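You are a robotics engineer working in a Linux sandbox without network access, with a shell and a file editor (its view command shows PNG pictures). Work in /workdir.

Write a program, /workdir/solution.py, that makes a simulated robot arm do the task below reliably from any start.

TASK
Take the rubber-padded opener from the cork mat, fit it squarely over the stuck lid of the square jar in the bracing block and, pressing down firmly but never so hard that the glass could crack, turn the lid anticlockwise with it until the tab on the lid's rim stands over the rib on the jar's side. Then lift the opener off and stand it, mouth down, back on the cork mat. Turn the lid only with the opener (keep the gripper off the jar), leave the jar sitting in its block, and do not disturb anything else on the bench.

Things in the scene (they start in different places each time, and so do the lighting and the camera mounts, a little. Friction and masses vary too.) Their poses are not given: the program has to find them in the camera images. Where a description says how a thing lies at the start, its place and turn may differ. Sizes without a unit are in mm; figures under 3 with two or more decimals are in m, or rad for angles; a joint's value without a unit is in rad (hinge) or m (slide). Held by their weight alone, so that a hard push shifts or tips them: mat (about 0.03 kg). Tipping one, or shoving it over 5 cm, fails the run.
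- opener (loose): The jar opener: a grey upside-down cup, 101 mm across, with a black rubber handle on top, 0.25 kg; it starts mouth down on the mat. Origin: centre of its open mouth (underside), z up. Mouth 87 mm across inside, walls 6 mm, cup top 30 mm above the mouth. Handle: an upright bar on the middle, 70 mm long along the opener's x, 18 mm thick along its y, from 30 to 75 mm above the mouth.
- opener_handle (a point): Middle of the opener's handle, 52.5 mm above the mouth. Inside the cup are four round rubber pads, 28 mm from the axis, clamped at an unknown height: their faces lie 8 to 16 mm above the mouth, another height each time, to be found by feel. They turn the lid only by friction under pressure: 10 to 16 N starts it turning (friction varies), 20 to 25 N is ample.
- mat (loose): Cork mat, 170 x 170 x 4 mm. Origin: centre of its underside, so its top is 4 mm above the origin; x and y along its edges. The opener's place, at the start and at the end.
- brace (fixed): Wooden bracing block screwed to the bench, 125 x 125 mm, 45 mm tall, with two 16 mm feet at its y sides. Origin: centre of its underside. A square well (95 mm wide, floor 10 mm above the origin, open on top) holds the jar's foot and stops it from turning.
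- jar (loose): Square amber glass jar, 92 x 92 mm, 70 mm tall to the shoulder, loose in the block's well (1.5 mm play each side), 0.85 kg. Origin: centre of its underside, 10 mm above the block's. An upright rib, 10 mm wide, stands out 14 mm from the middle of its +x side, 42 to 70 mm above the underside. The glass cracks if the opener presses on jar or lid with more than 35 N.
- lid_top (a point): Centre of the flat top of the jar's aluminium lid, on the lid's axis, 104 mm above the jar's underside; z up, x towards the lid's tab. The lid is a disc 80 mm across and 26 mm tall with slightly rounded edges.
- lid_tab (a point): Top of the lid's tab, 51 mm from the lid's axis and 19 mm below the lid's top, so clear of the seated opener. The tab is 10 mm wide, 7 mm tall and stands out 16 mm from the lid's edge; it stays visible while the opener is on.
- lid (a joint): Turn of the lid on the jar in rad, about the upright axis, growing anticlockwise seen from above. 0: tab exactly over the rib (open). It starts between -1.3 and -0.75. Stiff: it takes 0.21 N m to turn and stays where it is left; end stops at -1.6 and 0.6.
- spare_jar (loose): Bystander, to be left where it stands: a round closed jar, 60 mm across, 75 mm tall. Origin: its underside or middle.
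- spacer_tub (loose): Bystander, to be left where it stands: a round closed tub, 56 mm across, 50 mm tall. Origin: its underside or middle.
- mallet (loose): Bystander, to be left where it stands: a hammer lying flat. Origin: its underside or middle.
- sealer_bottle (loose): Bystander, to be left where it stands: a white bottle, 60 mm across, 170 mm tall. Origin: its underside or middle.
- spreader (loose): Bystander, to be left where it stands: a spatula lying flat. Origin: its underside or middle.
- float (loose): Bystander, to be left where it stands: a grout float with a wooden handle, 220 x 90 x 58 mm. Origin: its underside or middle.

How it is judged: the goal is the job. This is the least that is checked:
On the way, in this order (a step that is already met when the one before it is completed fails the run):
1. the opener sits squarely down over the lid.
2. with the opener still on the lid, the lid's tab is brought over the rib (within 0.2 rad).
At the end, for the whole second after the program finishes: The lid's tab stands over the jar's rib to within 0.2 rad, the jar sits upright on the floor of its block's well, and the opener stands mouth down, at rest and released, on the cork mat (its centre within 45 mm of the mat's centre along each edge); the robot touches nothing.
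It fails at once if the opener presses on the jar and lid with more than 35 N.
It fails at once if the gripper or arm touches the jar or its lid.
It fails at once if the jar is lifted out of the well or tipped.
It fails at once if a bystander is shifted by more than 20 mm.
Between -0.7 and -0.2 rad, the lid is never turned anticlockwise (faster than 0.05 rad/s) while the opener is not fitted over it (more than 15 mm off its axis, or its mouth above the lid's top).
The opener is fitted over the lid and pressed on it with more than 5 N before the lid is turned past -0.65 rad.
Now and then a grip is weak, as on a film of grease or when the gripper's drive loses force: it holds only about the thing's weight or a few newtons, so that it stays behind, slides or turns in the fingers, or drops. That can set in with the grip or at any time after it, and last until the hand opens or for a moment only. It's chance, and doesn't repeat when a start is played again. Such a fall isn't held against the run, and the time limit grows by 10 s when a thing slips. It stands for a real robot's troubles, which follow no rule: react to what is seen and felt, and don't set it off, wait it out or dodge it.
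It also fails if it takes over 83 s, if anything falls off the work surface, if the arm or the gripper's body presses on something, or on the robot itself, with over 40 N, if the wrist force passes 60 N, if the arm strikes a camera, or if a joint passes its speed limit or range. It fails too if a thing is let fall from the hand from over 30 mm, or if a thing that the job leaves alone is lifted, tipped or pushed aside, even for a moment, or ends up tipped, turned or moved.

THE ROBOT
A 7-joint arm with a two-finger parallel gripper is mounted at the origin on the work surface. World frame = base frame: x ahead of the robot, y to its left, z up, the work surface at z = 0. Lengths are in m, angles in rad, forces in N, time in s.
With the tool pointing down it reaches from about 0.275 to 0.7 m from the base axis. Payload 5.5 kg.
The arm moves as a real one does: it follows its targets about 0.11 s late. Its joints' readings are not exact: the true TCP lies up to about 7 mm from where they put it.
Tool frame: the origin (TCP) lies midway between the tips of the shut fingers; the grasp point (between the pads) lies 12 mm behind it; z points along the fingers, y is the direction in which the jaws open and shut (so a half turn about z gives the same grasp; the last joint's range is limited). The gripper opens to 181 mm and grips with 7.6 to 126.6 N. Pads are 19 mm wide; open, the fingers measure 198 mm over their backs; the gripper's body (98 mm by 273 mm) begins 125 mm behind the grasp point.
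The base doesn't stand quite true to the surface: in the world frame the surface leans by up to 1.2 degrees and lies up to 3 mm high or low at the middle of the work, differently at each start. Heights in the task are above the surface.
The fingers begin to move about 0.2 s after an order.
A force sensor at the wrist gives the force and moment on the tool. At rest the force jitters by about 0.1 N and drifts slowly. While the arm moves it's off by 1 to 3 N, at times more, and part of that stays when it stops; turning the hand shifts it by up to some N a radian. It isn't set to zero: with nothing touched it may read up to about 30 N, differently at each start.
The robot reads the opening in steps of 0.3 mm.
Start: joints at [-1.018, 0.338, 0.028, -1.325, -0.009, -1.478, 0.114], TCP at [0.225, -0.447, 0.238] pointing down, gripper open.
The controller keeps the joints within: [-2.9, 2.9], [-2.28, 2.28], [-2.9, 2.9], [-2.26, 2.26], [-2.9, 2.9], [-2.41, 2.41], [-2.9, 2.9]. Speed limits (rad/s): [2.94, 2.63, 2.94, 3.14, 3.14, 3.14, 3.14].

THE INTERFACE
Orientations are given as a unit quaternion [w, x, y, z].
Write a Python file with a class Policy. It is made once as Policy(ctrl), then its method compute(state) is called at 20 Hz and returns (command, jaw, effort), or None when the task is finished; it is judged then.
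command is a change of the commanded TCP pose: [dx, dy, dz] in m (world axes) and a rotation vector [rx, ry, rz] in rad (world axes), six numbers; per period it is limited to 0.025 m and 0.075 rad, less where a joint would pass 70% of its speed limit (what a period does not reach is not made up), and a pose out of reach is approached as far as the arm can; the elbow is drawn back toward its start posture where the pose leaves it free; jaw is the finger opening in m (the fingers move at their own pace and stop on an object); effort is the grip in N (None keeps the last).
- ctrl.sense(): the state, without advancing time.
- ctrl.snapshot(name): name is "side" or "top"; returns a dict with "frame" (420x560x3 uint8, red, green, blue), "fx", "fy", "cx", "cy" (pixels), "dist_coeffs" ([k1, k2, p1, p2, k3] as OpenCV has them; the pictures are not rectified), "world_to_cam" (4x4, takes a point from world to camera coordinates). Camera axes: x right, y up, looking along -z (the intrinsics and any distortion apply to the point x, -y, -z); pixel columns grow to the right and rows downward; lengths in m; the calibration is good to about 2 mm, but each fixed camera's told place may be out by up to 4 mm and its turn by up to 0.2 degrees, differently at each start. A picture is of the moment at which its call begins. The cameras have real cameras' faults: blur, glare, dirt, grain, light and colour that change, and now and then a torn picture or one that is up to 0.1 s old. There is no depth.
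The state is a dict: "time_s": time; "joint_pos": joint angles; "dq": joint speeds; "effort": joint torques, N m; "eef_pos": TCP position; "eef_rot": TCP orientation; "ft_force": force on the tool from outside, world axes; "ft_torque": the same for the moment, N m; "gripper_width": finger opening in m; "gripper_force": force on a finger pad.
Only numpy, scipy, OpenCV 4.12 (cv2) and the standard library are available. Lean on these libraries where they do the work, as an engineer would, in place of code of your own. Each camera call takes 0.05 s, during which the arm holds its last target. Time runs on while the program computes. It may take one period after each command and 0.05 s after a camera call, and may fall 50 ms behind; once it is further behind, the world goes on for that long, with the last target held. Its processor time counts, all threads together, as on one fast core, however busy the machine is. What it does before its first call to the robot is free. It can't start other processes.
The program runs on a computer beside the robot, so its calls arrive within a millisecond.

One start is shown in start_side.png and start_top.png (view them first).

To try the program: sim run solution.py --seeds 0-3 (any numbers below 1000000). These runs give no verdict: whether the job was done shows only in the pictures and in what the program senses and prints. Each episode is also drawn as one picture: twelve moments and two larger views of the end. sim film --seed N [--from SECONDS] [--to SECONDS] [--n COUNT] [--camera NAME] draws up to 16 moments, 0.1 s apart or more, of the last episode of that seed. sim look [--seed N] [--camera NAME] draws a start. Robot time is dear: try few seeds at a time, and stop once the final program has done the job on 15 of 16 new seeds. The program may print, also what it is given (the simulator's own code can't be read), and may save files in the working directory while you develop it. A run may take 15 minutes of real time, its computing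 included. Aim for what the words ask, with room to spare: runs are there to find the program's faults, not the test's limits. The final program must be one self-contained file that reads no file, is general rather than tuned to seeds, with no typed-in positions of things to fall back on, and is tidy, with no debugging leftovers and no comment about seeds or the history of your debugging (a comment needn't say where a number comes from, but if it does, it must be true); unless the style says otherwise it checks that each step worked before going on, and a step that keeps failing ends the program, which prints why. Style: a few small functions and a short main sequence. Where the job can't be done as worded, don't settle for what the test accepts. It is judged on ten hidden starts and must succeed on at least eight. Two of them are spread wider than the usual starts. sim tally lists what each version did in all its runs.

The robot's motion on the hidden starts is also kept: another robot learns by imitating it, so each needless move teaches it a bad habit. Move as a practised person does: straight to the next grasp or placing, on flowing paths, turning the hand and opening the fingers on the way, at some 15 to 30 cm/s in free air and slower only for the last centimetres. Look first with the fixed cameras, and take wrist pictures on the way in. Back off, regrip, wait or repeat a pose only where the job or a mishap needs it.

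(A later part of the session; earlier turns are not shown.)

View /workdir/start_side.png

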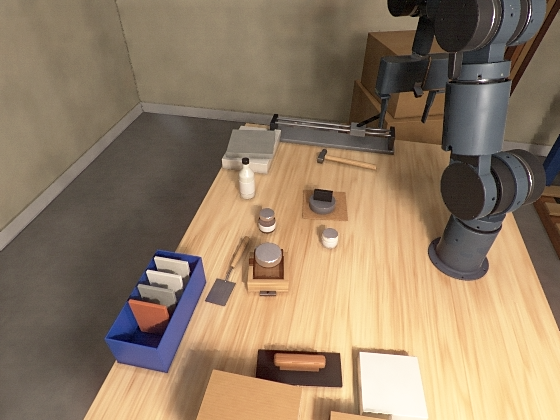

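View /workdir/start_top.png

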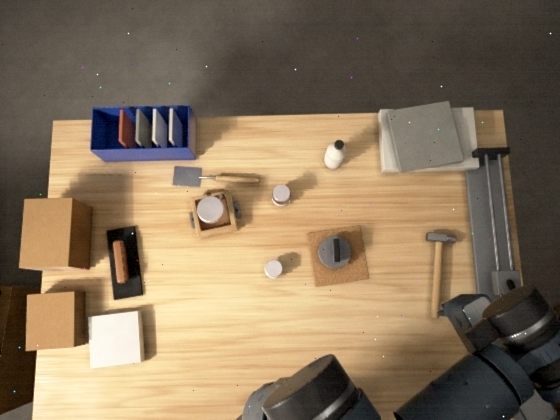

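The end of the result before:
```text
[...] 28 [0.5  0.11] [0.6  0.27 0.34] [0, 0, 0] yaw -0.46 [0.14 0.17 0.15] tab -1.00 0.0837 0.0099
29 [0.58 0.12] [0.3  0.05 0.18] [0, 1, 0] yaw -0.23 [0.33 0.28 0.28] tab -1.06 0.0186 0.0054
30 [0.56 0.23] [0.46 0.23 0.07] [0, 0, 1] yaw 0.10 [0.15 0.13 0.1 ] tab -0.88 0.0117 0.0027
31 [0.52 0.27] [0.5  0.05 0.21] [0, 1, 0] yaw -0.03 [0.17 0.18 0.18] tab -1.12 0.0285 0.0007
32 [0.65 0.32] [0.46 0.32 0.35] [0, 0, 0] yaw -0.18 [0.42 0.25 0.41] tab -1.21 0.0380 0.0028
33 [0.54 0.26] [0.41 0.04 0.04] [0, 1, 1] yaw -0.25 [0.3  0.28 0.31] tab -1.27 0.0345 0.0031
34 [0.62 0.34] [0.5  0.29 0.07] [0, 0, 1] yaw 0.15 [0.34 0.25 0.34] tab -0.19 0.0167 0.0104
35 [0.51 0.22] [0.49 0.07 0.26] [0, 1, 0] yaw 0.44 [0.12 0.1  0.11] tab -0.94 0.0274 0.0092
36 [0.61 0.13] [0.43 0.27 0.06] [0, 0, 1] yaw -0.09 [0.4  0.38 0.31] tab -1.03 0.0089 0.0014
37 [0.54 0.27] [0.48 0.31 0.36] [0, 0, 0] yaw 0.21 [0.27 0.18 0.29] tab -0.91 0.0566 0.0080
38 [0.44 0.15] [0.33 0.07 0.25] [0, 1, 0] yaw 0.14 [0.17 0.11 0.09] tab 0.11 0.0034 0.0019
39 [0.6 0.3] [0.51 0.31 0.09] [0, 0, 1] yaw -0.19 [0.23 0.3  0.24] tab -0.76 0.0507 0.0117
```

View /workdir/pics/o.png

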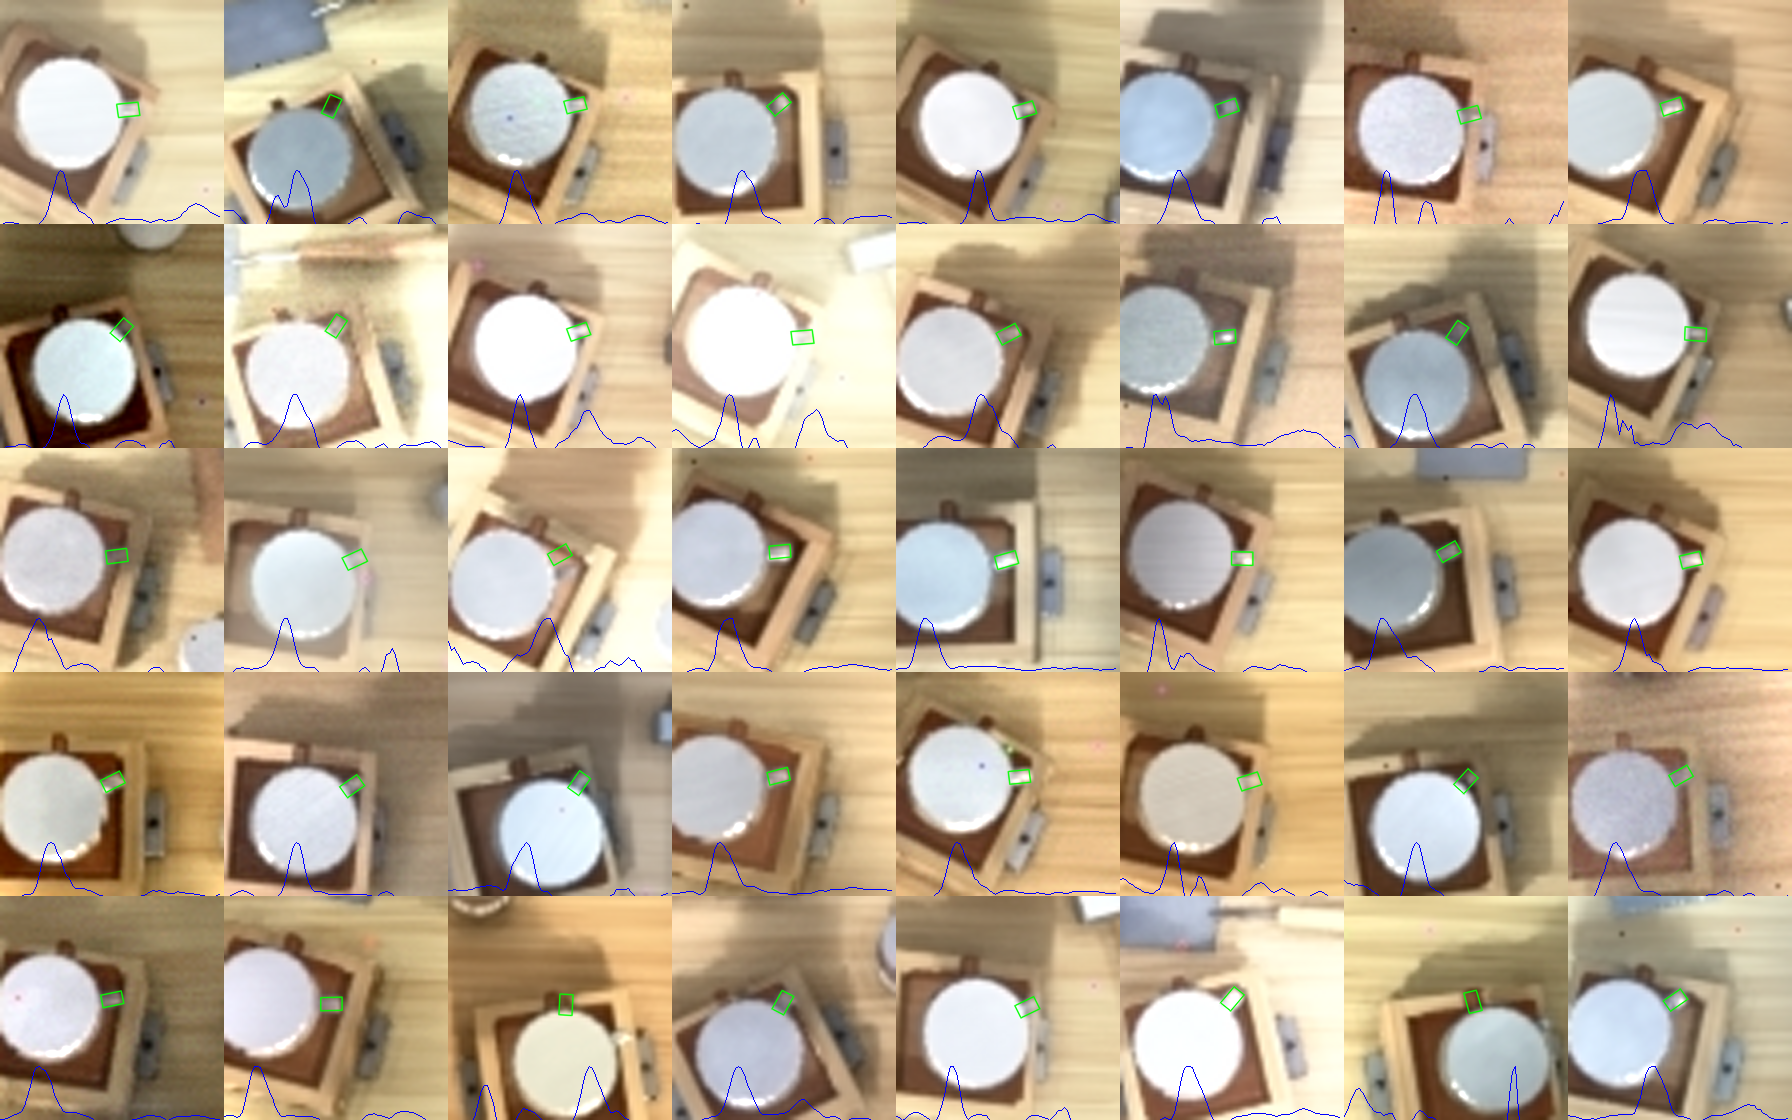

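```bash
cd /workdir; cp vis.py e1.py; cat >> e1.py <<'E'

import pickle
np.set_printoptions(precision=4,suppress=True,linewidth=200)
DT=0.05
class Policy:
    def __init__(s,ctrl):
        s.c=ctrl; s.g=s.run(); s.log=[]; s.pics={}; s.jaw=0.06; s.eff=60; s.tag=''
    def compute(s,st):
        s.st=st
        try: d=next(s.g)
        except StopIteration:
            pickle.dump((s.log,s.pics),open('data/e_%d.pkl'%s.id,'wb')); print('id',s.id); return None
        s.log.append((s.tag,s.p.copy(),st)); s.p=s.p+d
        return np.r_[d[:3],0,0,d[3]],s.jaw,s.eff
    def look(s,name):
        sh={c:[] for c in('top','side')}
        for i in range(3):
            for c in sh: sh[c].append(s.c.snapshot(c))
        s.pics[name]=(sh,s.c.sense()); s.id=int(abs(sh['top'][0]['world_to_cam'][0,3])*1e9%1e6)
        return [View(sh[c]) for c in sh]
    def move(s,*wps,v=0.25):
        pts=[s.p]
        for w in wps:
            n=int(np.ceil(max(np.linalg.norm(w[:3]-pts[-1][:3])/v,abs(w[3]-pts[-1][3])/1.1)/DT))+1
            pts+=list(np.linspace(pts[-1],w,n+1)[1:])
        k=np.hanning(11)[1:-1];k/=k.sum()
        for d in np.array([np.convolve(c,k) for c in np.diff(pts,axis=0).T]).T: yield d
    def wait(s,n):
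        for i in range(n): yield np.zeros(4)
    def run(s):
        R=Rotation.from_quat(np.roll(s.st['eef_rot'],-1)).as_matrix()
        s.p=np.r_[s.st['eef_pos'],np.arctan2(R[1,0],R[0,0])]
        views=s.look('start')
        j=Sighting(views,JAR,next(find_rings(views,LID_RADIUS,LID_TOP,1)),0,np.pi/2,2*np.pi)
        o=Sighting(views,OPENER,next(find_rings(views,CUP_RADIUS,.034,1)),MAT_TOP,np.pi,np.pi)
        p=j.poses[0]; base=placed(JAR,*p); pa=Patch(views[0],base)
        a=min(np.arange(-1.35,-.7,.03),key=lambda a:pa.misfit(base+placed(TAB,*p[:3],j.yaw+a)))
        print(j.position,j.yaw,a,o.position,o.yaw,s.c.sense()['time_s'])
        U=np.array([0,0,1.,0]); g=np.r_[o.position,o.yaw]+U*.042
        s.tag='app'; yield from s.move(g+U*.1,g); yield from s.wait(3)
        s.tag='close'; s.jaw=0; yield from s.wait(20)
        s.look('grasp')
        e=j.position-views[0].eye
        h=np.r_[j.position,np.arctan2(e[1],e[0])]+U*(.042+LID_TOP+.02)
        s.tag='carry'; yield from s.move(g+U*.18,h+U*.05,h); yield from s.wait(4)
        for it in range(2):
            vs=s.look('hover%d'%it); cor=[]
            for v,jp in zip(vs,j.poses):
                pose=np.r_[jp[:2],LID_TOP+.02,s.p[3]]
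                pa=Patch(v,placed(OPENER,*pose),8)
                q,m=refine(pa,OPENER,pose,placed(JAR,*jp)); print('hover',q-pose,m); cor.append(pose-q)
            s.tag='cor'; yield from s.move(s.p+cor[1]*[1,1,0,0]); yield from s.wait(4)
        f0=s.st['ft_force'].copy(); s.tag='down'
        for i in range(140):
            if s.st['ft_force'][2]-f0[2]>2.5: break
            yield -U*.0004
        s.tag='hold'; yield from s.wait(10)
        s.tag='press'
        for i in range(100):
            if s.st['ft_force'][2]-f0[2]>18: break
            yield -U*.00005
        s.tag='hold'; yield from s.wait(10)
        s.look('seat')
        if h[2]-s.p[2]>.025:
            s.tag='turn'
            for i in range(50):
                yield np.array([0,0,np.clip((s.st['ft_force'][2]-f0[2]-22)*1e-5,-1e-4,2e-4),-a/50])
            s.tag='hold'; yield from s.wait(8); s.look('turned')
        s.tag='up'; yield from s.move(s.p+U*.08); yield from s.wait(3); s.look('up')
        g[3]=s.p[3]
        s.tag='back'; yield from s.move(g+U*.18,g+U*.015); yield from s.wait(3); s.look('back')
        f0=s.st['ft_force'].copy(); s.tag='place'
        for i in range(60):
            if s.st['ft_force'][2]-f0[2]>3: break
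            yield -U*.0006
        yield from s.wait(6); s.jaw=.06; s.tag='open'; yield from s.wait(12); yield from s.move(s.p+U*.07)
E
sim run e1.py --seeds 0-1
cat > show.py <<'E'
import pickle,sys,numpy as np
np.set_printoptions(precision=2,suppress=True,linewidth=200,floatmode='fixed')
log,_=pickle.load(open(sys.argv[1],'rb'))
f0=log[0][2]['ft_force'];t0=log[0][2]['ft_torque']
for i,(tag,p,st) in enumerate(log):
    if i%int(sys.argv[2])==0 and (len(sys.argv)<4 or tag in sys.argv[3:]): print('%.2f'%st['time_s'],tag,p[:3]*1e3,'%.2f'%p[3],(st['eef_pos']-p[:3])*1e3,st['ft_force']-f0,(st['ft_torque']-t0),'%.1f %.1f'%(st['gripper_width']*1e3,st['gripper_force']))
E
python3 show.py data/e_819154.pkl 3; ls pics
```

```text
seed 0: ran (29.9 s, 0.55 s of it while the program computed)
  peaks (forces smoothed over 0.04 s; joint_speed as a share of its limit): {'wrist_N': 59.29, 'joint_speed': 0.19}
  printed:
    [ 0.5257 -0.267  -0.0019] -0.47761657576971306 -0.9899999999999998 [0.5858 0.2291 0.0072] -0.5896647895422378 0.6083
    hover [-0.0039  0.0038  0.     -0.0658] 0.9970093811934386
    hover [-0.0014 -0.0037  0.     -0.069 ] 0.7560608076459461
    hover [ 0.0001  0.0001  0.     -0.0174] 0.9980145428372281
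    hover [-0.0013  0.0052  0.     -0.0144] 0.7715425966418756
    id 819154
seed 1: ran (28.89 s, 0.49 s of it while the program computed)
  peaks (forces smoothed over 0.04 s; joint_speed as a share of its limit): {'wrist_N': 59.78, 'joint_speed': 0.19}
  printed:
    [0.6128 0.2408 0.0039] 0.43516910441935286 -0.8699999999999997 [ 0.5412 -0.2853  0.0086] 0.4801554247149942 0.5917
    hover [0.0017 0.0034 0.     0.0295] 0.5847239621700825
    hover [0.0017 0.0008 0.     0.0287] 0.6578574815815694
    hover [-0.0009  0.0011  0.      0.0125] 0.583684678396699
    hover [-0.0012  0.0011  0.     -0.0009] 0.6309046240538095
    id 127340
seed 0 drawn, picture: /workdir/pics/film_42_0.png
seed 1 drawn, picture: /workdir/pics/film_42_1.png
2 run
0.00 app [ 224.49 -446.45  238.06] -1.10 [0.00 0.00 0.00] [0.00 0.00 0.00] [0.00 0.00 0.00] 180.8 0.0
0.76 app [ 226.36 -442.95  237.60] -1.10 [-1.87 -3.50  0.46] [-0.27 -0.09  0.14] [-0.01  0.02  0.00] 180.8 0.0
0.91 app [ 236.57 -423.85  235.08] -1.09 [ -8.33 -15.91   0.94] [-0.91 -2.08 -0.49] [-0.19  0.08 -0.01] 167.4 0.0
1.06 app [ 253.16 -392.83  231.00] -1.06 [-12.67 -22.21   1.81] [-0.52  0.12 -0.11] [-0.06  0.03  0.00] 135.7 0.0
1.21 app [ 270.37 -360.66  226.77] -1.04 [-14.07 -23.28   3.49] [ 0.31  0.78 -0.26] [-0.02  0.04  0.00] 103.0 0.0
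1.36 app [ 287.57 -328.49  222.54] -1.01 [-13.80 -23.22   3.80] [-0.24  1.43 -0.89] [-0.00  0.01 -0.00] 70.3 0.0
1.51 app [ 304.78 -296.32  218.31] -0.99 [-13.24 -22.88   3.67] [ 0.50  0.40 -0.50] [-0.01  0.01  0.00] 60.5 0.0
1.66 app [ 321.98 -264.15  214.07] -0.97 [-12.89 -22.57   3.63] [0.17 0.02 0.49] [-0.01  0.02 -0.01] 60.2 0.0
1.81 app [ 339.19 -231.98  209.84] -0.94 [-12.56 -22.16   3.59] [-0.49  0.50 -0.63] [-0.03  0.01 -0.01] 59.8 0.0
1.96 app [ 356.40 -199.81  205.61] -0.92 [-12.33 -21.71   3.55] [ 0.66 -0.48 -0.24] [-0.00  0.00 -0.01] 59.8 0.0
2.11 app [ 373.60 -167.64  201.38] -0.89 [-12.45 -21.99   3.62] [-0.30  0.27  0.20] [-0.04  0.01 -0.01] 59.8 0.0
2.26 app [ 390.81 -135.47  197.14] -0.87 [-12.33 -22.16   4.29] [0.18 0.43 0.39] [-0.04  0.01 -0.02] 59.8 0.0
2.41 app [ 408.01 -103.30  192.91] -0.84 [-11.86 -22.48   6.51] [ 0.54 -0.03  0.09] [-0.06  0.00 -0.02] 59.8 0.0
2.56 app [425.22 -71.13 188.68] -0.82 [-15.48 -22.24   4.47] [-0.18  0.03  0.57] [-0.05 -0.01 -0.02] 59.8 0.0
2.71 app [442.42 -38.96 184.45] -0.79 [-17.49 -22.61   3.22] [-0.54  0.62 -0.79] [-0.06  0.00 -0.02] 59.8 0.0
2.86 app [459.63  -6.78 180.22] -0.77 [-17.17 -23.12   3.53] [-0.39 -0.40  0.28] [-0.06  0.00 -0.02] 59.8 0.0
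3.01 app [476.83  25.39 175.98] -0.75 [-16.89 -23.55   3.64] [-1.63 -1.20  0.20] [-0.07  0.02 -0.02] 59.8 0.0
3.16 app [494.04  57.56 171.75] -0.72 [-14.97 -23.49   3.77] [-0.94 -0.09 -0.66] [-0.08  0.01 -0.02] 59.8 0.0
3.31 app [511.24  89.73 167.52] -0.70 [-14.15 -23.48   3.93] [ 0.30 -0.85 -0.31] [-0.08  0.01 -0.03] 59.8 0.0
3.46 app [528.45 121.90 163.29] -0.67 [-14.04 -23.65   4.09] [-0.42  0.24  0.24] [-0.08  0.02 -0.03] 59.8 0.0
3.61 app [545.65 154.07 159.06] -0.65 [-13.90 -23.78   4.28] [-0.67  0.41 -1.48] [-0.09  0.01 -0.04] 59.8 0.0
3.76 app [562.86 186.24 154.82] -0.62 [-13.74 -23.89   4.49] [-0.07 -0.24  0.54] [-0.10  0.01 -0.04] 59.8 0.0
3.91 app [578.19 214.91 147.42] -0.60 [-11.74 -20.55   7.41] [ 0.35  0.46 -0.10] [-0.06 -0.01 -0.05] 59.8 0.0
4.06 app [585.19 227.98 125.92] -0.59 [-6.35 -7.85 16.78] [0.21 0.18 2.08] [-0.06 -0.06 -0.04] 59.8 0.0
4.21 app [585.80 229.13  93.62] -0.59 [ 0.09  5.53 25.27] [1.15 1.52 1.46] [ 0.08 -0.11 -0.04] 59.8 0.0
4.36 app [585.80 229.13  63.92] -0.59 [ 1.53  2.67 24.01] [-0.72 -0.27 -1.04] [-0.13  0.01 -0.04] 59.8 0.0
4.51 app [585.80 229.13  50.37] -0.59 [ 1.59  0.40 11.98] [ 0.16 -0.50 -1.39] [-0.15 -0.05 -0.04] 59.8 0.0
4.66 app [585.80 229.13  49.18] -0.59 [0.70 0.27 2.74] [-0.24 -0.11 -0.40] [-0.09 -0.02 -0.05] 59.8 0.0
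4.81 close [585.80 229.13  49.18] -0.59 [-0.62 -0.56  1.12] [-0.69 -0.23 -0.05] [-0.09 -0.01 -0.04] 59.8 0.0
4.96 close [585.80 229.13  49.18] -0.59 [-2.65 -1.49 -0.40] [-1.10 -0.11 -0.54] [-0.12  0.05 -0.05] 59.8 0.0
5.11 close [585.80 229.13  49.18] -0.59 [-1.48 -1.00 -0.27] [-0.81 -0.13 -0.10] [-0.10 -0.02 -0.05] 36.3 0.0
5.26 close [585.80 229.13  49.18] -0.59 [-0.56 -0.58  0.10] [-0.93 -0.48 -1.14] [-0.14  0.06 -0.04] 17.7 59.4
5.41 close [585.80 229.13  49.18] -0.59 [-0.34 -0.44  0.14] [-0.72  0.14 -2.35] [-0.10 -0.00 -0.05] 17.7 59.3
5.56 close [585.80 229.13  49.18] -0.59 [-0.08 -0.32  0.26] [-0.51 -0.09 -2.17] [-0.10 -0.01 -0.04] 17.7 59.3
5.71 close [585.80 229.13  49.18] -0.59 [ 0.08 -0.26  0.36] [-0.54 -0.17 -2.23] [-0.10 -0.00 -0.05] 17.7 59.3
6.16 carry [585.80 229.13  50.39] -0.59 [ 0.04 -0.12 -0.88] [-1.21 -0.28 -2.62] [-0.15  0.09 -0.05] 17.7 59.3
6.31 carry [585.80 229.13  64.10] -0.59 [  0.59   0.37 -11.98] [-0.55  0.03 -3.10] [-0.06 -0.09 -0.04] 17.7 59.3
6.46 carry [585.80 229.13  94.18] -0.59 [ -1.77  -1.70 -25.88] [-0.96  0.11 -4.51] [-0.05  0.01 -0.04] 17.7 59.3
6.61 carry [585.80 229.13 127.93] -0.59 [  0.56  -4.18 -25.66] [-0.67 -0.72 -2.51] [-0.17 -0.05 -0.04] 17.7 59.3
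6.76 carry [585.80 229.13 161.68] -0.59 [  0.91  -3.33 -24.56] [-0.67 -0.35 -1.95] [-0.09 -0.01 -0.05] 17.7 59.3
6.91 carry [585.77 228.90 195.21] -0.59 [ -0.33  -0.39 -24.64] [-1.23  0.41 -1.76] [-0.10 -0.02 -0.05] 17.7 59.3
7.06 carry [584.74 220.34 220.92] -0.60 [ -0.34   9.94 -18.70] [-0.78  1.02 -0.70] [ 0.03 -0.02 -0.05] 17.7 59.3
7.21 carry [581.38 192.60 228.59] -0.61 [ 3.36 25.05 -6.53] [-0.96  1.87 -2.09] [ 0.07  0.02 -0.05] 17.7 59.3
7.36 carry [577.01 156.53 228.44] -0.64 [ 3.51 27.53  1.51] [-0.29  0.23 -1.41] [-0.08  0.03 -0.04] 17.7 59.3
7.51 carry [572.62 120.23 228.06] -0.66 [ 3.60 24.32  3.07] [-0.85  0.25 -2.47] [-0.11 -0.00 -0.03] 17.7 59.3
7.66 carry [568.22  83.93 227.69] -0.69 [ 3.67 24.52  2.96] [-0.93 -0.06 -2.47] [-0.06 -0.01 -0.04] 17.7 59.3
7.81 carry [563.83  47.64 227.32] -0.71 [ 3.59 24.45  2.82] [ 0.13  0.68 -2.70] [-0.07  0.01 -0.04] 17.7 59.3
7.96 carry [559.43  11.34 226.95] -0.73 [ 3.62 24.44  2.88] [-0.62  0.45 -2.42] [-0.07  0.02 -0.03] 17.7 59.3
8.11 carry [555.04 -24.96 226.57] -0.76 [ 3.63 24.44  2.90] [-0.53 -0.02 -1.70] [-0.06  0.01 -0.03] 17.7 59.3
8.26 carry [550.64 -61.26 226.20] -0.78 [ 3.62 24.42  2.92] [ 0.46 -0.27 -2.42] [-0.05  0.01 -0.03] 17.7 59.3
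8.41 carry [546.25 -97.56 225.83] -0.81 [ 3.15 24.40  3.48] [-0.16 -0.22 -1.97] [-0.06 -0.02 -0.03] 17.7 59.3
8.56 carry [ 541.85 -133.86  225.46] -0.83 [ 0.58 24.64  3.63] [-1.07 -0.42 -2.52] [-0.04  0.11 -0.02] 17.7 59.3
8.71 carry [ 537.46 -170.16  225.08] -0.85 [ 2.45 24.54  3.80] [ 0.16 -0.89 -1.28] [-0.04 -0.04 -0.01] 17.7 59.3
8.86 carry [ 533.06 -206.46  224.71] -0.88 [ 2.38 24.59  3.68] [-0.94  0.04 -3.57] [-0.04  0.02 -0.02] 17.7 59.3
9.01 carry [ 528.83 -241.46  223.28] -0.90 [ 2.12 23.43  4.76] [-0.13 -0.06 -1.33] [-0.05  0.03 -0.01] 17.7 59.3
9.16 carry [ 526.22 -263.01  210.87] -0.92 [-0.14 12.41 13.14] [ 0.81 -1.90 -0.62] [-0.31 -0.09 -0.01] 17.7 59.3
9.31 carry [ 525.74 -266.96  187.35] -0.92 [ 2.99 -0.21 21.10] [ 0.62 -2.40 -1.52] [-0.28 -0.11 -0.02] 17.7 59.3
9.46 carry [ 525.74 -266.96  175.16] -0.92 [ 1.48 -0.57 10.89] [-0.46 -0.31 -3.23] [-0.04  0.05 -0.01] 17.7 59.3
9.61 carry [ 525.74 -266.96  174.09] -0.92 [ 0.50 -0.74  3.24] [-0.01 -0.23 -2.56] [-0.04  0.04 -0.02] 17.7 59.3
9.76 cor [ 525.74 -266.96  174.09] -0.92 [ 0.47 -0.70  2.11] [-0.17 -0.20 -2.18] [-0.03  0.01 -0.01] 17.7 59.3
10.35 cor [ 525.95 -266.39  174.09] -0.92 [-0.15 -0.95  0.67] [-0.29 -0.35 -2.17] [-0.05  0.02 -0.01] 17.7 59.3
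10.50 cor [ 526.70 -264.41  174.09] -0.92 [-0.65 -1.75 -0.16] [-0.14  0.14 -2.01] [-0.03  0.01 -0.01] 17.7 59.3
10.65 cor [ 527.12 -263.31  174.09] -0.92 [-0.95 -1.65 -1.03] [-0.07 -0.02 -2.08] [-0.04 -0.00 -0.01] 17.7 59.3
10.80 cor [ 527.13 -263.27  174.09] -0.92 [-0.72 -0.72 -1.61] [-0.45 -0.09 -2.21] [-0.03  0.00 -0.02] 17.7 59.3
11.35 cor [ 527.14 -263.32  174.09] -0.92 [0.34 0.34 0.29] [-0.43  0.05 -2.57] [-0.04  0.02 -0.01] 17.7 59.3
11.50 cor [ 527.54 -264.88  174.09] -0.92 [-0.34  0.93  0.33] [-0.42  0.09 -2.90] [-0.04  0.02 -0.01] 17.7 59.3
11.65 cor [ 528.26 -267.68  174.09] -0.92 [-1.32  2.06  0.14] [-0.16  0.29 -2.01] [-0.02  0.00 -0.01] 17.7 59.3
11.80 cor [ 528.47 -268.48  174.09] -0.92 [-0.52  0.11  1.54] [-0.13 -0.01 -1.85] [-0.05  0.01 -0.01] 17.7 59.3
11.95 cor [ 528.47 -268.48  174.09] -0.92 [ 0.07 -0.51  1.28] [ 0.28 -0.06 -2.65] [-0.03 -0.00 -0.01] 17.7 59.3
12.10 down [ 528.47 -268.48  173.29] -0.92 [ 0.03 -0.20  1.20] [-0.17 -0.01 -2.61] [-0.02  0.00 -0.01] 17.7 59.3
12.25 down [ 528.47 -268.48  172.09] -0.92 [ 0.14 -0.28  2.12] [-0.08  0.25 -2.42] [-0.03  0.01 -0.01] 17.7 59.3
12.40 down [ 528.47 -268.48  170.89] -0.92 [ 0.91 -0.68  3.11] [-0.66  0.29 -2.49] [-0.02  0.02 -0.01] 17.7 59.3
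12.55 down [ 528.47 -268.48  169.69] -0.92 [ 1.61 -0.95  2.95] [-0.16  0.36 -2.04] [-0.03 -0.01 -0.00] 17.7 59.3
12.70 down [ 528.47 -268.48  168.49] -0.92 [ 0.52 -0.48  1.82] [-0.22  0.03 -2.38] [-0.01  0.01 -0.01] 17.7 59.3
12.85 down [ 528.47 -268.48  167.29] -0.92 [ 0.31 -0.40  1.52] [-0.30  0.16 -2.18] [-0.02  0.01 -0.01] 17.7 59.3
13.00 down [ 528.47 -268.48  166.09] -0.92 [ 0.19 -0.34  1.37] [-0.05 -0.13 -2.29] [-0.04  0.00 -0.01] 17.7 59.3
13.15 down [ 528.47 -268.48  164.89] -0.92 [ 0.13 -0.32  1.28] [ 0.10 -0.03 -2.24] [-0.02  0.00 -0.01] 17.7 59.3
13.30 down [ 528.47 -268.48  163.69] -0.92 [ 0.10 -0.30  1.25] [-0.14 -0.18 -2.61] [-0.04  0.00 -0.02] 17.7 59.3
13.45 down [ 528.47 -268.48  162.49] -0.92 [ 0.09 -0.30  1.23] [-0.58  0.33 -2.00] [-0.03  0.01 -0.01] 17.7 59.3
13.60 down [ 528.47 -268.48  161.29] -0.92 [ 0.09 -0.30  1.22] [-0.46  0.07 -2.38] [-0.03  0.01 -0.01] 17.7 59.3
13.75 down [ 528.47 -268.48  160.09] -0.92 [ 0.09 -0.30  1.22] [-0.39  0.11 -2.24] [-0.03  0.00 -0.01] 17.7 59.3
13.90 down [ 528.47 -268.48  158.89] -0.92 [ 0.08 -0.30  1.21] [-0.44  0.08 -2.07] [-0.02  0.01 -0.01] 17.7 59.3
14.05 down [ 528.47 -268.48  157.69] -0.92 [ 0.08 -0.30  1.21] [-0.53  0.41 -2.21] [-0.02 -0.00 -0.01] 17.7 59.3
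14.20 down [ 528.47 -268.48  156.49] -0.92 [ 0.08 -0.30  1.21] [-0.23  0.27 -2.20] [-0.03  0.01 -0.01] 17.7 59.3
14.35 down [ 528.47 -268.48  155.29] -0.92 [ 0.08 -0.30  1.21] [-0.28  0.09 -2.13] [-0.02  0.01 -0.02] 17.7 59.3
14.50 down [ 528.47 -268.48  154.09] -0.92 [ 0.08 -0.30  1.21] [-0.24  0.27 -2.18] [-0.03  0.01 -0.02] 17.7 59.3
14.65 down [ 528.47 -268.48  152.89] -0.92 [ 0.08 -0.30  1.21] [-0.36 -0.07 -2.30] [-0.03  0.01 -0.01] 17.7 59.3
14.80 down [ 528.47 -268.48  151.69] -0.92 [ 0.09 -0.30  1.22] [-0.30  0.01 -2.22] [-0.03  0.01 -0.01] 17.7 59.3
14.95 down [ 528.47 -268.48  150.49] -0.92 [ 0.08 -0.30  1.21] [-0.33  0.02 -2.42] [-0.03  0.01 -0.02] 17.7 59.3
15.10 down [ 528.47 -268.48  149.29] -0.92 [ 0.08 -0.30  1.21] [-0.20  0.34 -2.07] [-0.04  0.01 -0.02] 17.7 59.3
15.25 down [ 528.47 -268.48  148.09] -0.92 [ 0.08 -0.30  1.21] [-0.26  0.18 -2.10] [-0.03  0.01 -0.01] 17.7 59.3
15.40 down [ 528.47 -268.48  146.89] -0.92 [ 0.08 -0.30  1.21] [-0.31 -0.03 -2.22] [-0.03  0.01 -0.01] 17.7 59.3
15.55 down [ 528.47 -268.48  145.69] -0.92 [ 0.08 -0.30  1.21] [-0.37 -0.32 -2.50] [-0.04  0.01 -0.01] 17.7 59.3
15.70 down [ 528.47 -268.48  144.49] -0.92 [ 0.08 -0.30  1.21] [-0.16  0.11 -2.19] [-0.02  0.01 -0.02] 17.7 59.3
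15.85 down [ 528.47 -268.48  143.29] -0.92 [ 0.09 -0.29  1.21] [-0.23  0.24 -2.27] [-0.02  0.01 -0.01] 17.7 59.3
16.00 down [ 528.47 -268.48  142.09] -0.92 [ 0.10 -0.28  1.22] [-0.20  0.25 -1.09] [-0.02  0.01 -0.01] 17.7 59.3
16.15 hold [ 528.47 -268.48  141.69] -0.92 [ 0.25 -0.48  1.12] [-1.69  1.50 12.90] [ 0.45  0.46 -0.00] 17.7 59.4
16.30 hold [ 528.47 -268.48  141.69] -0.92 [ 0.27 -0.54  1.08] [-1.72  1.93 14.16] [ 0.61  0.50 -0.00] 17.7 59.4
16.45 hold [ 528.47 -268.48  141.69] -0.92 [ 0.26 -0.57  1.06] [-1.70  2.41 14.77] [ 0.72  0.45 -0.00] 17.7 59.4
16.60 hold [ 528.47 -268.48  141.64] -0.92 [ 0.24 -0.59  1.10] [-1.52  2.51 15.58] [0.79 0.40 0.00] 17.7 59.4
16.75 hold [ 528.47 -268.48  141.64] -0.92 [ 0.32 -0.57  1.05] [-2.49  2.42 17.73] [ 0.65  0.66 -0.00] 17.7 59.4
16.90 hold [ 528.47 -268.48  141.64] -0.92 [ 0.32 -0.61  1.03] [-2.22  2.66 18.26] [ 0.75  0.65 -0.00] 17.7 59.4
17.05 hold [ 528.47 -268.48  141.64] -0.92 [ 0.35 -0.60  1.02] [-2.61  2.27 18.72] [0.70 0.75 0.00] 17.7 59.4
17.50 turn [ 528.47 -268.48  141.63] -0.88 [ 0.34 -0.76  0.96] [-1.92  4.37 22.93] [ 1.34  0.47 -0.11] 17.7 59.3
17.65 turn [ 528.47 -268.48  142.03] -0.82 [ 0.81 -0.96 -0.09] [-4.59  7.36 58.67] [ 2.20  1.35 -0.25] 17.7 59.3
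17.80 turn [ 528.47 -268.48  142.63] -0.76 [ 1.15 -0.89 -0.67] [-6.37  8.61 53.94] [ 2.59  1.87 -0.26] 17.7 59.3
17.95 turn [ 528.47 -268.48  143.23] -0.70 [ 1.31 -0.67 -1.15] [-6.82  9.13 47.23] [ 2.61  1.93 -0.26] 17.7 59.3
18.10 turn [ 528.47 -268.48  143.83] -0.64 [ 1.54 -0.63 -1.63] [-6.44  7.81 39.79] [ 2.45  1.74 -0.27] 17.7 59.3
18.25 turn [ 528.47 -268.48  144.39] -0.58 [ 1.76 -0.45 -2.11] [-8.24  8.15 35.08] [ 2.63  2.14 -0.28] 17.7 59.3
18.40 turn [ 528.47 -268.48  144.81] -0.52 [ 1.79 -0.20 -2.41] [-6.19  8.15 29.37] [ 2.48  1.70 -0.28] 17.7 59.3
18.55 turn [ 528.47 -268.48  145.08] -0.46 [ 1.84  0.03 -2.61] [-5.86  8.30 26.57] [ 2.51  1.44 -0.29] 17.7 59.3
18.70 turn [ 528.47 -268.48  145.25] -0.40 [ 1.90  0.15 -2.72] [-4.20  6.87 22.93] [ 2.18  1.03 -0.29] 17.7 59.3
18.85 turn [ 528.47 -268.48  145.33] -0.35 [ 1.99  0.05 -2.74] [-2.76  6.50 20.55] [ 1.95  0.47 -0.31] 17.7 59.3
19.00 turn [ 528.47 -268.48  145.35] -0.29 [ 2.06  0.17 -2.74] [-2.10  5.64 20.03] [ 1.95  0.22 -0.31] 17.7 59.3
19.15 turn [ 528.47 -268.48  145.37] -0.23 [ 2.11  0.39 -2.76] [-1.66  6.53 20.22] [ 2.14  0.10 -0.33] 17.7 59.3
19.30 turn [ 528.47 -268.48  145.38] -0.17 [ 2.16  0.50 -2.75] [-1.41  6.74 19.53] [ 2.14 -0.14 -0.34] 17.7 59.3
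19.45 turn [ 528.47 -268.48  145.38] -0.11 [ 2.21  0.67 -2.74] [-0.71  7.13 19.66] [ 2.20 -0.31 -0.34] 17.7 59.3
19.60 turn [ 528.47 -268.48  145.38] -0.05 [ 2.10  0.66 -2.76] [-1.03  7.47 19.96] [ 2.30 -0.04 -0.35] 17.7 59.4
19.75 turn [ 528.47 -268.48  145.39] 0.01 [ 2.14  0.72 -2.74] [-0.76  6.78 19.28] [ 2.25 -0.34 -0.35] 17.7 59.4
19.90 hold [ 528.47 -268.48  145.39] 0.07 [ 2.11  0.83 -2.76] [-2.33  7.14 20.02] [ 2.37  0.03 -0.37] 17.7 59.4
20.05 hold [ 528.47 -268.48  145.39] 0.07 [ 2.09  0.93 -2.76] [-2.25  7.29 19.63] [ 2.39  0.15 -0.37] 17.7 59.4
20.20 hold [ 528.47 -268.48  145.39] 0.07 [ 2.01  0.80 -2.75] [-0.56  8.20 19.27] [ 2.71 -0.31 -0.28] 17.7 59.4
20.65 up [ 528.47 -268.48  145.58] 0.07 [ 0.09 -1.33 -2.62] [2.79 3.54 6.60] [ 1.21 -1.29 -0.17] 17.7 59.4
20.80 up [ 528.47 -268.48  152.65] 0.07 [-0.43 -1.15 -9.52] [ 3.30 -0.19  1.17] [ 0.03 -1.31 -0.17] 17.7 59.3
20.95 up [ 528.47 -268.48  175.58] 0.07 [ -3.45  -0.07 -22.56] [ 0.57  0.91 -4.43] [ 0.31 -0.83 -0.13] 17.7 59.3
21.10 up [ 528.47 -268.48  204.32] 0.07 [ -4.06  -2.79 -24.25] [-0.74 -0.78 -2.19] [-0.22 -0.09 -0.13] 17.7 59.4
21.25 up [ 528.47 -268.48  222.13] 0.07 [ -2.20  -1.96 -14.68] [-0.08 -0.25 -0.76] [-0.13 -0.13 -0.12] 17.7 59.4
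21.40 up [ 528.47 -268.48  225.39] 0.07 [-0.96 -1.02 -4.73] [-0.72  0.35 -1.42] [-0.12 -0.14 -0.13] 17.7 59.4
21.55 back [ 528.47 -268.48  225.39] 0.07 [-1.08 -1.10 -2.02] [-1.54  0.06 -2.43] [-0.15 -0.10 -0.13] 17.7 59.4
22.00 back [ 528.91 -264.61  225.42] 0.07 [-0.42 -4.28  0.35] [-1.60 -1.18 -2.12] [-0.30 -0.06 -0.12] 17.7 59.4
22.15 back [ 531.35 -243.51  225.58] 0.07 [ -0.76 -17.68   2.47] [-1.46 -2.20 -2.03] [-0.40 -0.06 -0.13] 17.7 59.4
22.30 back [ 535.29 -209.24  225.84] 0.07 [ -2.29 -24.51   1.48] [-1.03 -0.22 -2.88] [-0.21 -0.07 -0.13] 17.7 59.4
22.45 back [ 539.39 -173.70  226.11] 0.07 [ -1.92 -23.99   2.59] [-1.10  0.35 -2.06] [-0.13 -0.12 -0.12] 17.7 59.4
22.60 back [ 543.48 -138.15  226.38] 0.07 [ -1.79 -23.60   2.93] [-2.26 -0.06 -1.61] [-0.15 -0.10 -0.13] 17.7 59.4
22.75 back [ 547.58 -102.61  226.65] 0.07 [ -2.01 -23.86   2.88] [-1.38  0.05 -1.76] [-0.12 -0.11 -0.12] 17.7 59.4
22.90 back [551.67 -67.06 226.92] 0.07 [ -2.63 -25.40   3.01] [-1.16  0.35 -2.14] [-0.14 -0.11 -0.13] 17.7 59.4
23.05 back [555.77 -31.52 227.19] 0.07 [ -3.13 -26.83   3.08] [-2.20 -1.09 -0.99] [-0.20 -0.09 -0.13] 17.7 59.4
23.20 back [559.86   4.02 227.47] 0.07 [ -3.82 -25.00   2.53] [-1.95  0.04 -2.08] [-0.15 -0.11 -0.12] 17.7 59.4
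23.35 back [563.96  39.57 227.74] 0.07 [ -4.81 -24.30   3.23] [-1.04 -0.00 -2.12] [-0.17 -0.05 -0.13] 17.7 59.4
23.50 back [568.06  75.11 228.01] 0.07 [ -4.51 -24.47   3.75] [-1.33  0.77 -2.95] [-0.18 -0.09 -0.12] 17.7 59.4
23.65 back [572.15 110.65 228.28] 0.07 [ -4.59 -24.62   3.61] [-1.68 -0.58 -2.89] [-0.16 -0.09 -0.12] 17.7 59.4
23.80 back [576.25 146.20 228.55] 0.07 [ -4.55 -24.75   3.78] [-0.17  0.30 -2.58] [-0.17 -0.08 -0.12] 17.7 59.4
23.95 back [580.34 181.74 228.82] 0.07 [ -4.49 -24.87   3.98] [ 0.21 -0.86 -2.57] [-0.18 -0.08 -0.12] 17.7 59.4
24.10 back [583.99 213.42 225.47] 0.07 [ -3.85 -21.24   7.28] [-1.14  0.84 -1.64] [-0.12 -0.08 -0.12] 17.7 59.4
24.25 back [585.65 227.86 205.99] 0.07 [-3.27 -7.96 17.89] [-1.17  0.97 -0.28] [-0.05  0.03 -0.12] 17.7 59.4
24.40 back [585.80 229.13 174.18] 0.07 [ 2.04  4.58 26.29] [-0.86  1.77 -1.68] [ 0.08 -0.13 -0.11] 17.7 59.4
24.55 back [585.80 229.13 141.18] 0.07 [ 2.18  1.65 27.59] [-0.88 -0.75 -1.83] [-0.20 -0.06 -0.12] 17.7 59.4
24.70 back [585.80 229.13 108.18] 0.07 [ 2.80  1.28 28.22] [-1.58 -0.35 -2.36] [-0.16 -0.07 -0.13] 17.7 59.4
24.85 back [585.80 229.13  78.77] 0.07 [ 2.76  1.48 24.81] [-0.57 -0.27 -3.24] [-0.16 -0.09 -0.12] 17.7 59.4
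25.00 back [585.80 229.13  65.36] 0.07 [ 1.71  0.99 12.17] [-1.55 -0.81 -3.87] [-0.18 -0.09 -0.12] 17.7 59.4
25.15 back [585.80 229.13  64.18] 0.07 [0.86 0.61 2.94] [-1.21 -0.54 -3.23] [-0.17 -0.08 -0.12] 17.7 59.4
25.60 place [585.80 229.13  63.58] 0.07 [0.67 0.07 1.72] [-1.05 -0.66 -2.19] [-0.19 -0.09 -0.13] 17.7 59.4
25.75 place [585.80 229.13  61.78] 0.07 [ 0.35 -0.04  1.99] [-1.32 -0.28 -1.72] [-0.16 -0.09 -0.12] 17.7 59.4
25.90 place [585.80 229.13  59.98] 0.07 [ 0.04 -0.53  1.55] [-1.10 -0.19 -2.25] [-0.17 -0.10 -0.13] 17.7 59.4
26.05 place [585.80 229.13  58.18] 0.07 [ 0.03 -0.29  1.52] [-1.11 -0.36 -1.94] [-0.15 -0.10 -0.13] 17.7 59.4
26.20 place [585.80 229.13  56.38] 0.07 [ 0.07 -0.28  1.60] [-1.30 -0.59 -2.45] [-0.17 -0.10 -0.12] 17.7 59.4
26.35 place [585.80 229.13  54.58] 0.07 [ 0.08 -0.30  1.61] [-0.95 -0.55 -2.38] [-0.16 -0.10 -0.13] 17.7 59.4
26.50 place [585.80 229.13  52.78] 0.07 [ 0.08 -0.30  1.60] [-1.21 -0.34 -2.05] [-0.17 -0.09 -0.13] 17.7 59.4
26.65 place [585.80 229.13  50.98] 0.07 [ 0.08 -0.30  1.60] [-1.07 -0.33 -2.27] [-0.17 -0.09 -0.12] 17.7 59.4
26.80 place [585.80 229.13  49.18] 0.07 [ 0.08 -0.30  1.60] [-1.20 -0.62 -2.36] [-0.17 -0.10 -0.13] 17.7 59.4
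26.95 place [585.80 229.13  47.38] 0.07 [ 0.07 -0.60  1.79] [-4.64 -2.83 12.67] [-0.35  0.75 -0.10] 17.7 59.5
27.10 place [585.80 229.13  47.38] 0.07 [ 0.02 -0.75  1.63] [-7.56 -2.06 22.97] [-0.13  1.56 -0.10] 17.7 59.5
27.25 open [585.80 229.13  47.38] 0.07 [-0.02 -0.78  1.60] [-6.24 -1.28 28.00] [ 0.16  1.20 -0.11] 17.7 59.5
27.40 open [585.80 229.13  47.38] 0.07 [-0.03 -0.79  1.58] [-4.43 -0.33 31.61] [ 0.40  0.69 -0.11] 17.7 59.5
27.55 open [585.80 229.13  47.38] 0.07 [-0.63 -0.66  0.51] [-0.69  0.12  0.69] [-0.13 -0.14 -0.13] 31.1 0.0
27.70 open [585.80 229.13  47.38] 0.07 [-1.42 -0.99 -0.73] [-1.05 -0.38 -0.11] [-0.17 -0.11 -0.12] 57.2 0.0
27.85 open [585.80 229.13  47.38] 0.07 [-1.71 -1.16 -0.83] [-1.34 -0.30 -0.01] [-0.17 -0.10 -0.12] 59.8 0.0
28.00 open [585.80 229.13  50.64] 0.07 [-1.89 -1.16 -4.04] [-1.56 -0.50 -0.54] [-0.19 -0.05 -0.12] 59.8 0.0
28.15 open [585.80 229.13  68.45] 0.07 [ -1.78  -1.30 -17.28] [-0.59 -0.07 -2.56] [-0.16 -0.10 -0.12] 59.8 0.0
28.30 open [585.80 229.13  96.31] 0.07 [ -1.32  -3.39 -22.97] [-1.43  0.10 -0.31] [-0.17 -0.12 -0.13] 59.8 0.0
28.45 open [585.80 229.13 114.12] 0.07 [  0.35  -1.69 -12.40] [-1.85 -0.52  1.14] [-0.16 -0.10 -0.13] 59.8 0.0
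film_42_0.png
film_42_1.png
m_side.png
m_top.png
o.png
z_side.png
z_top.png
```

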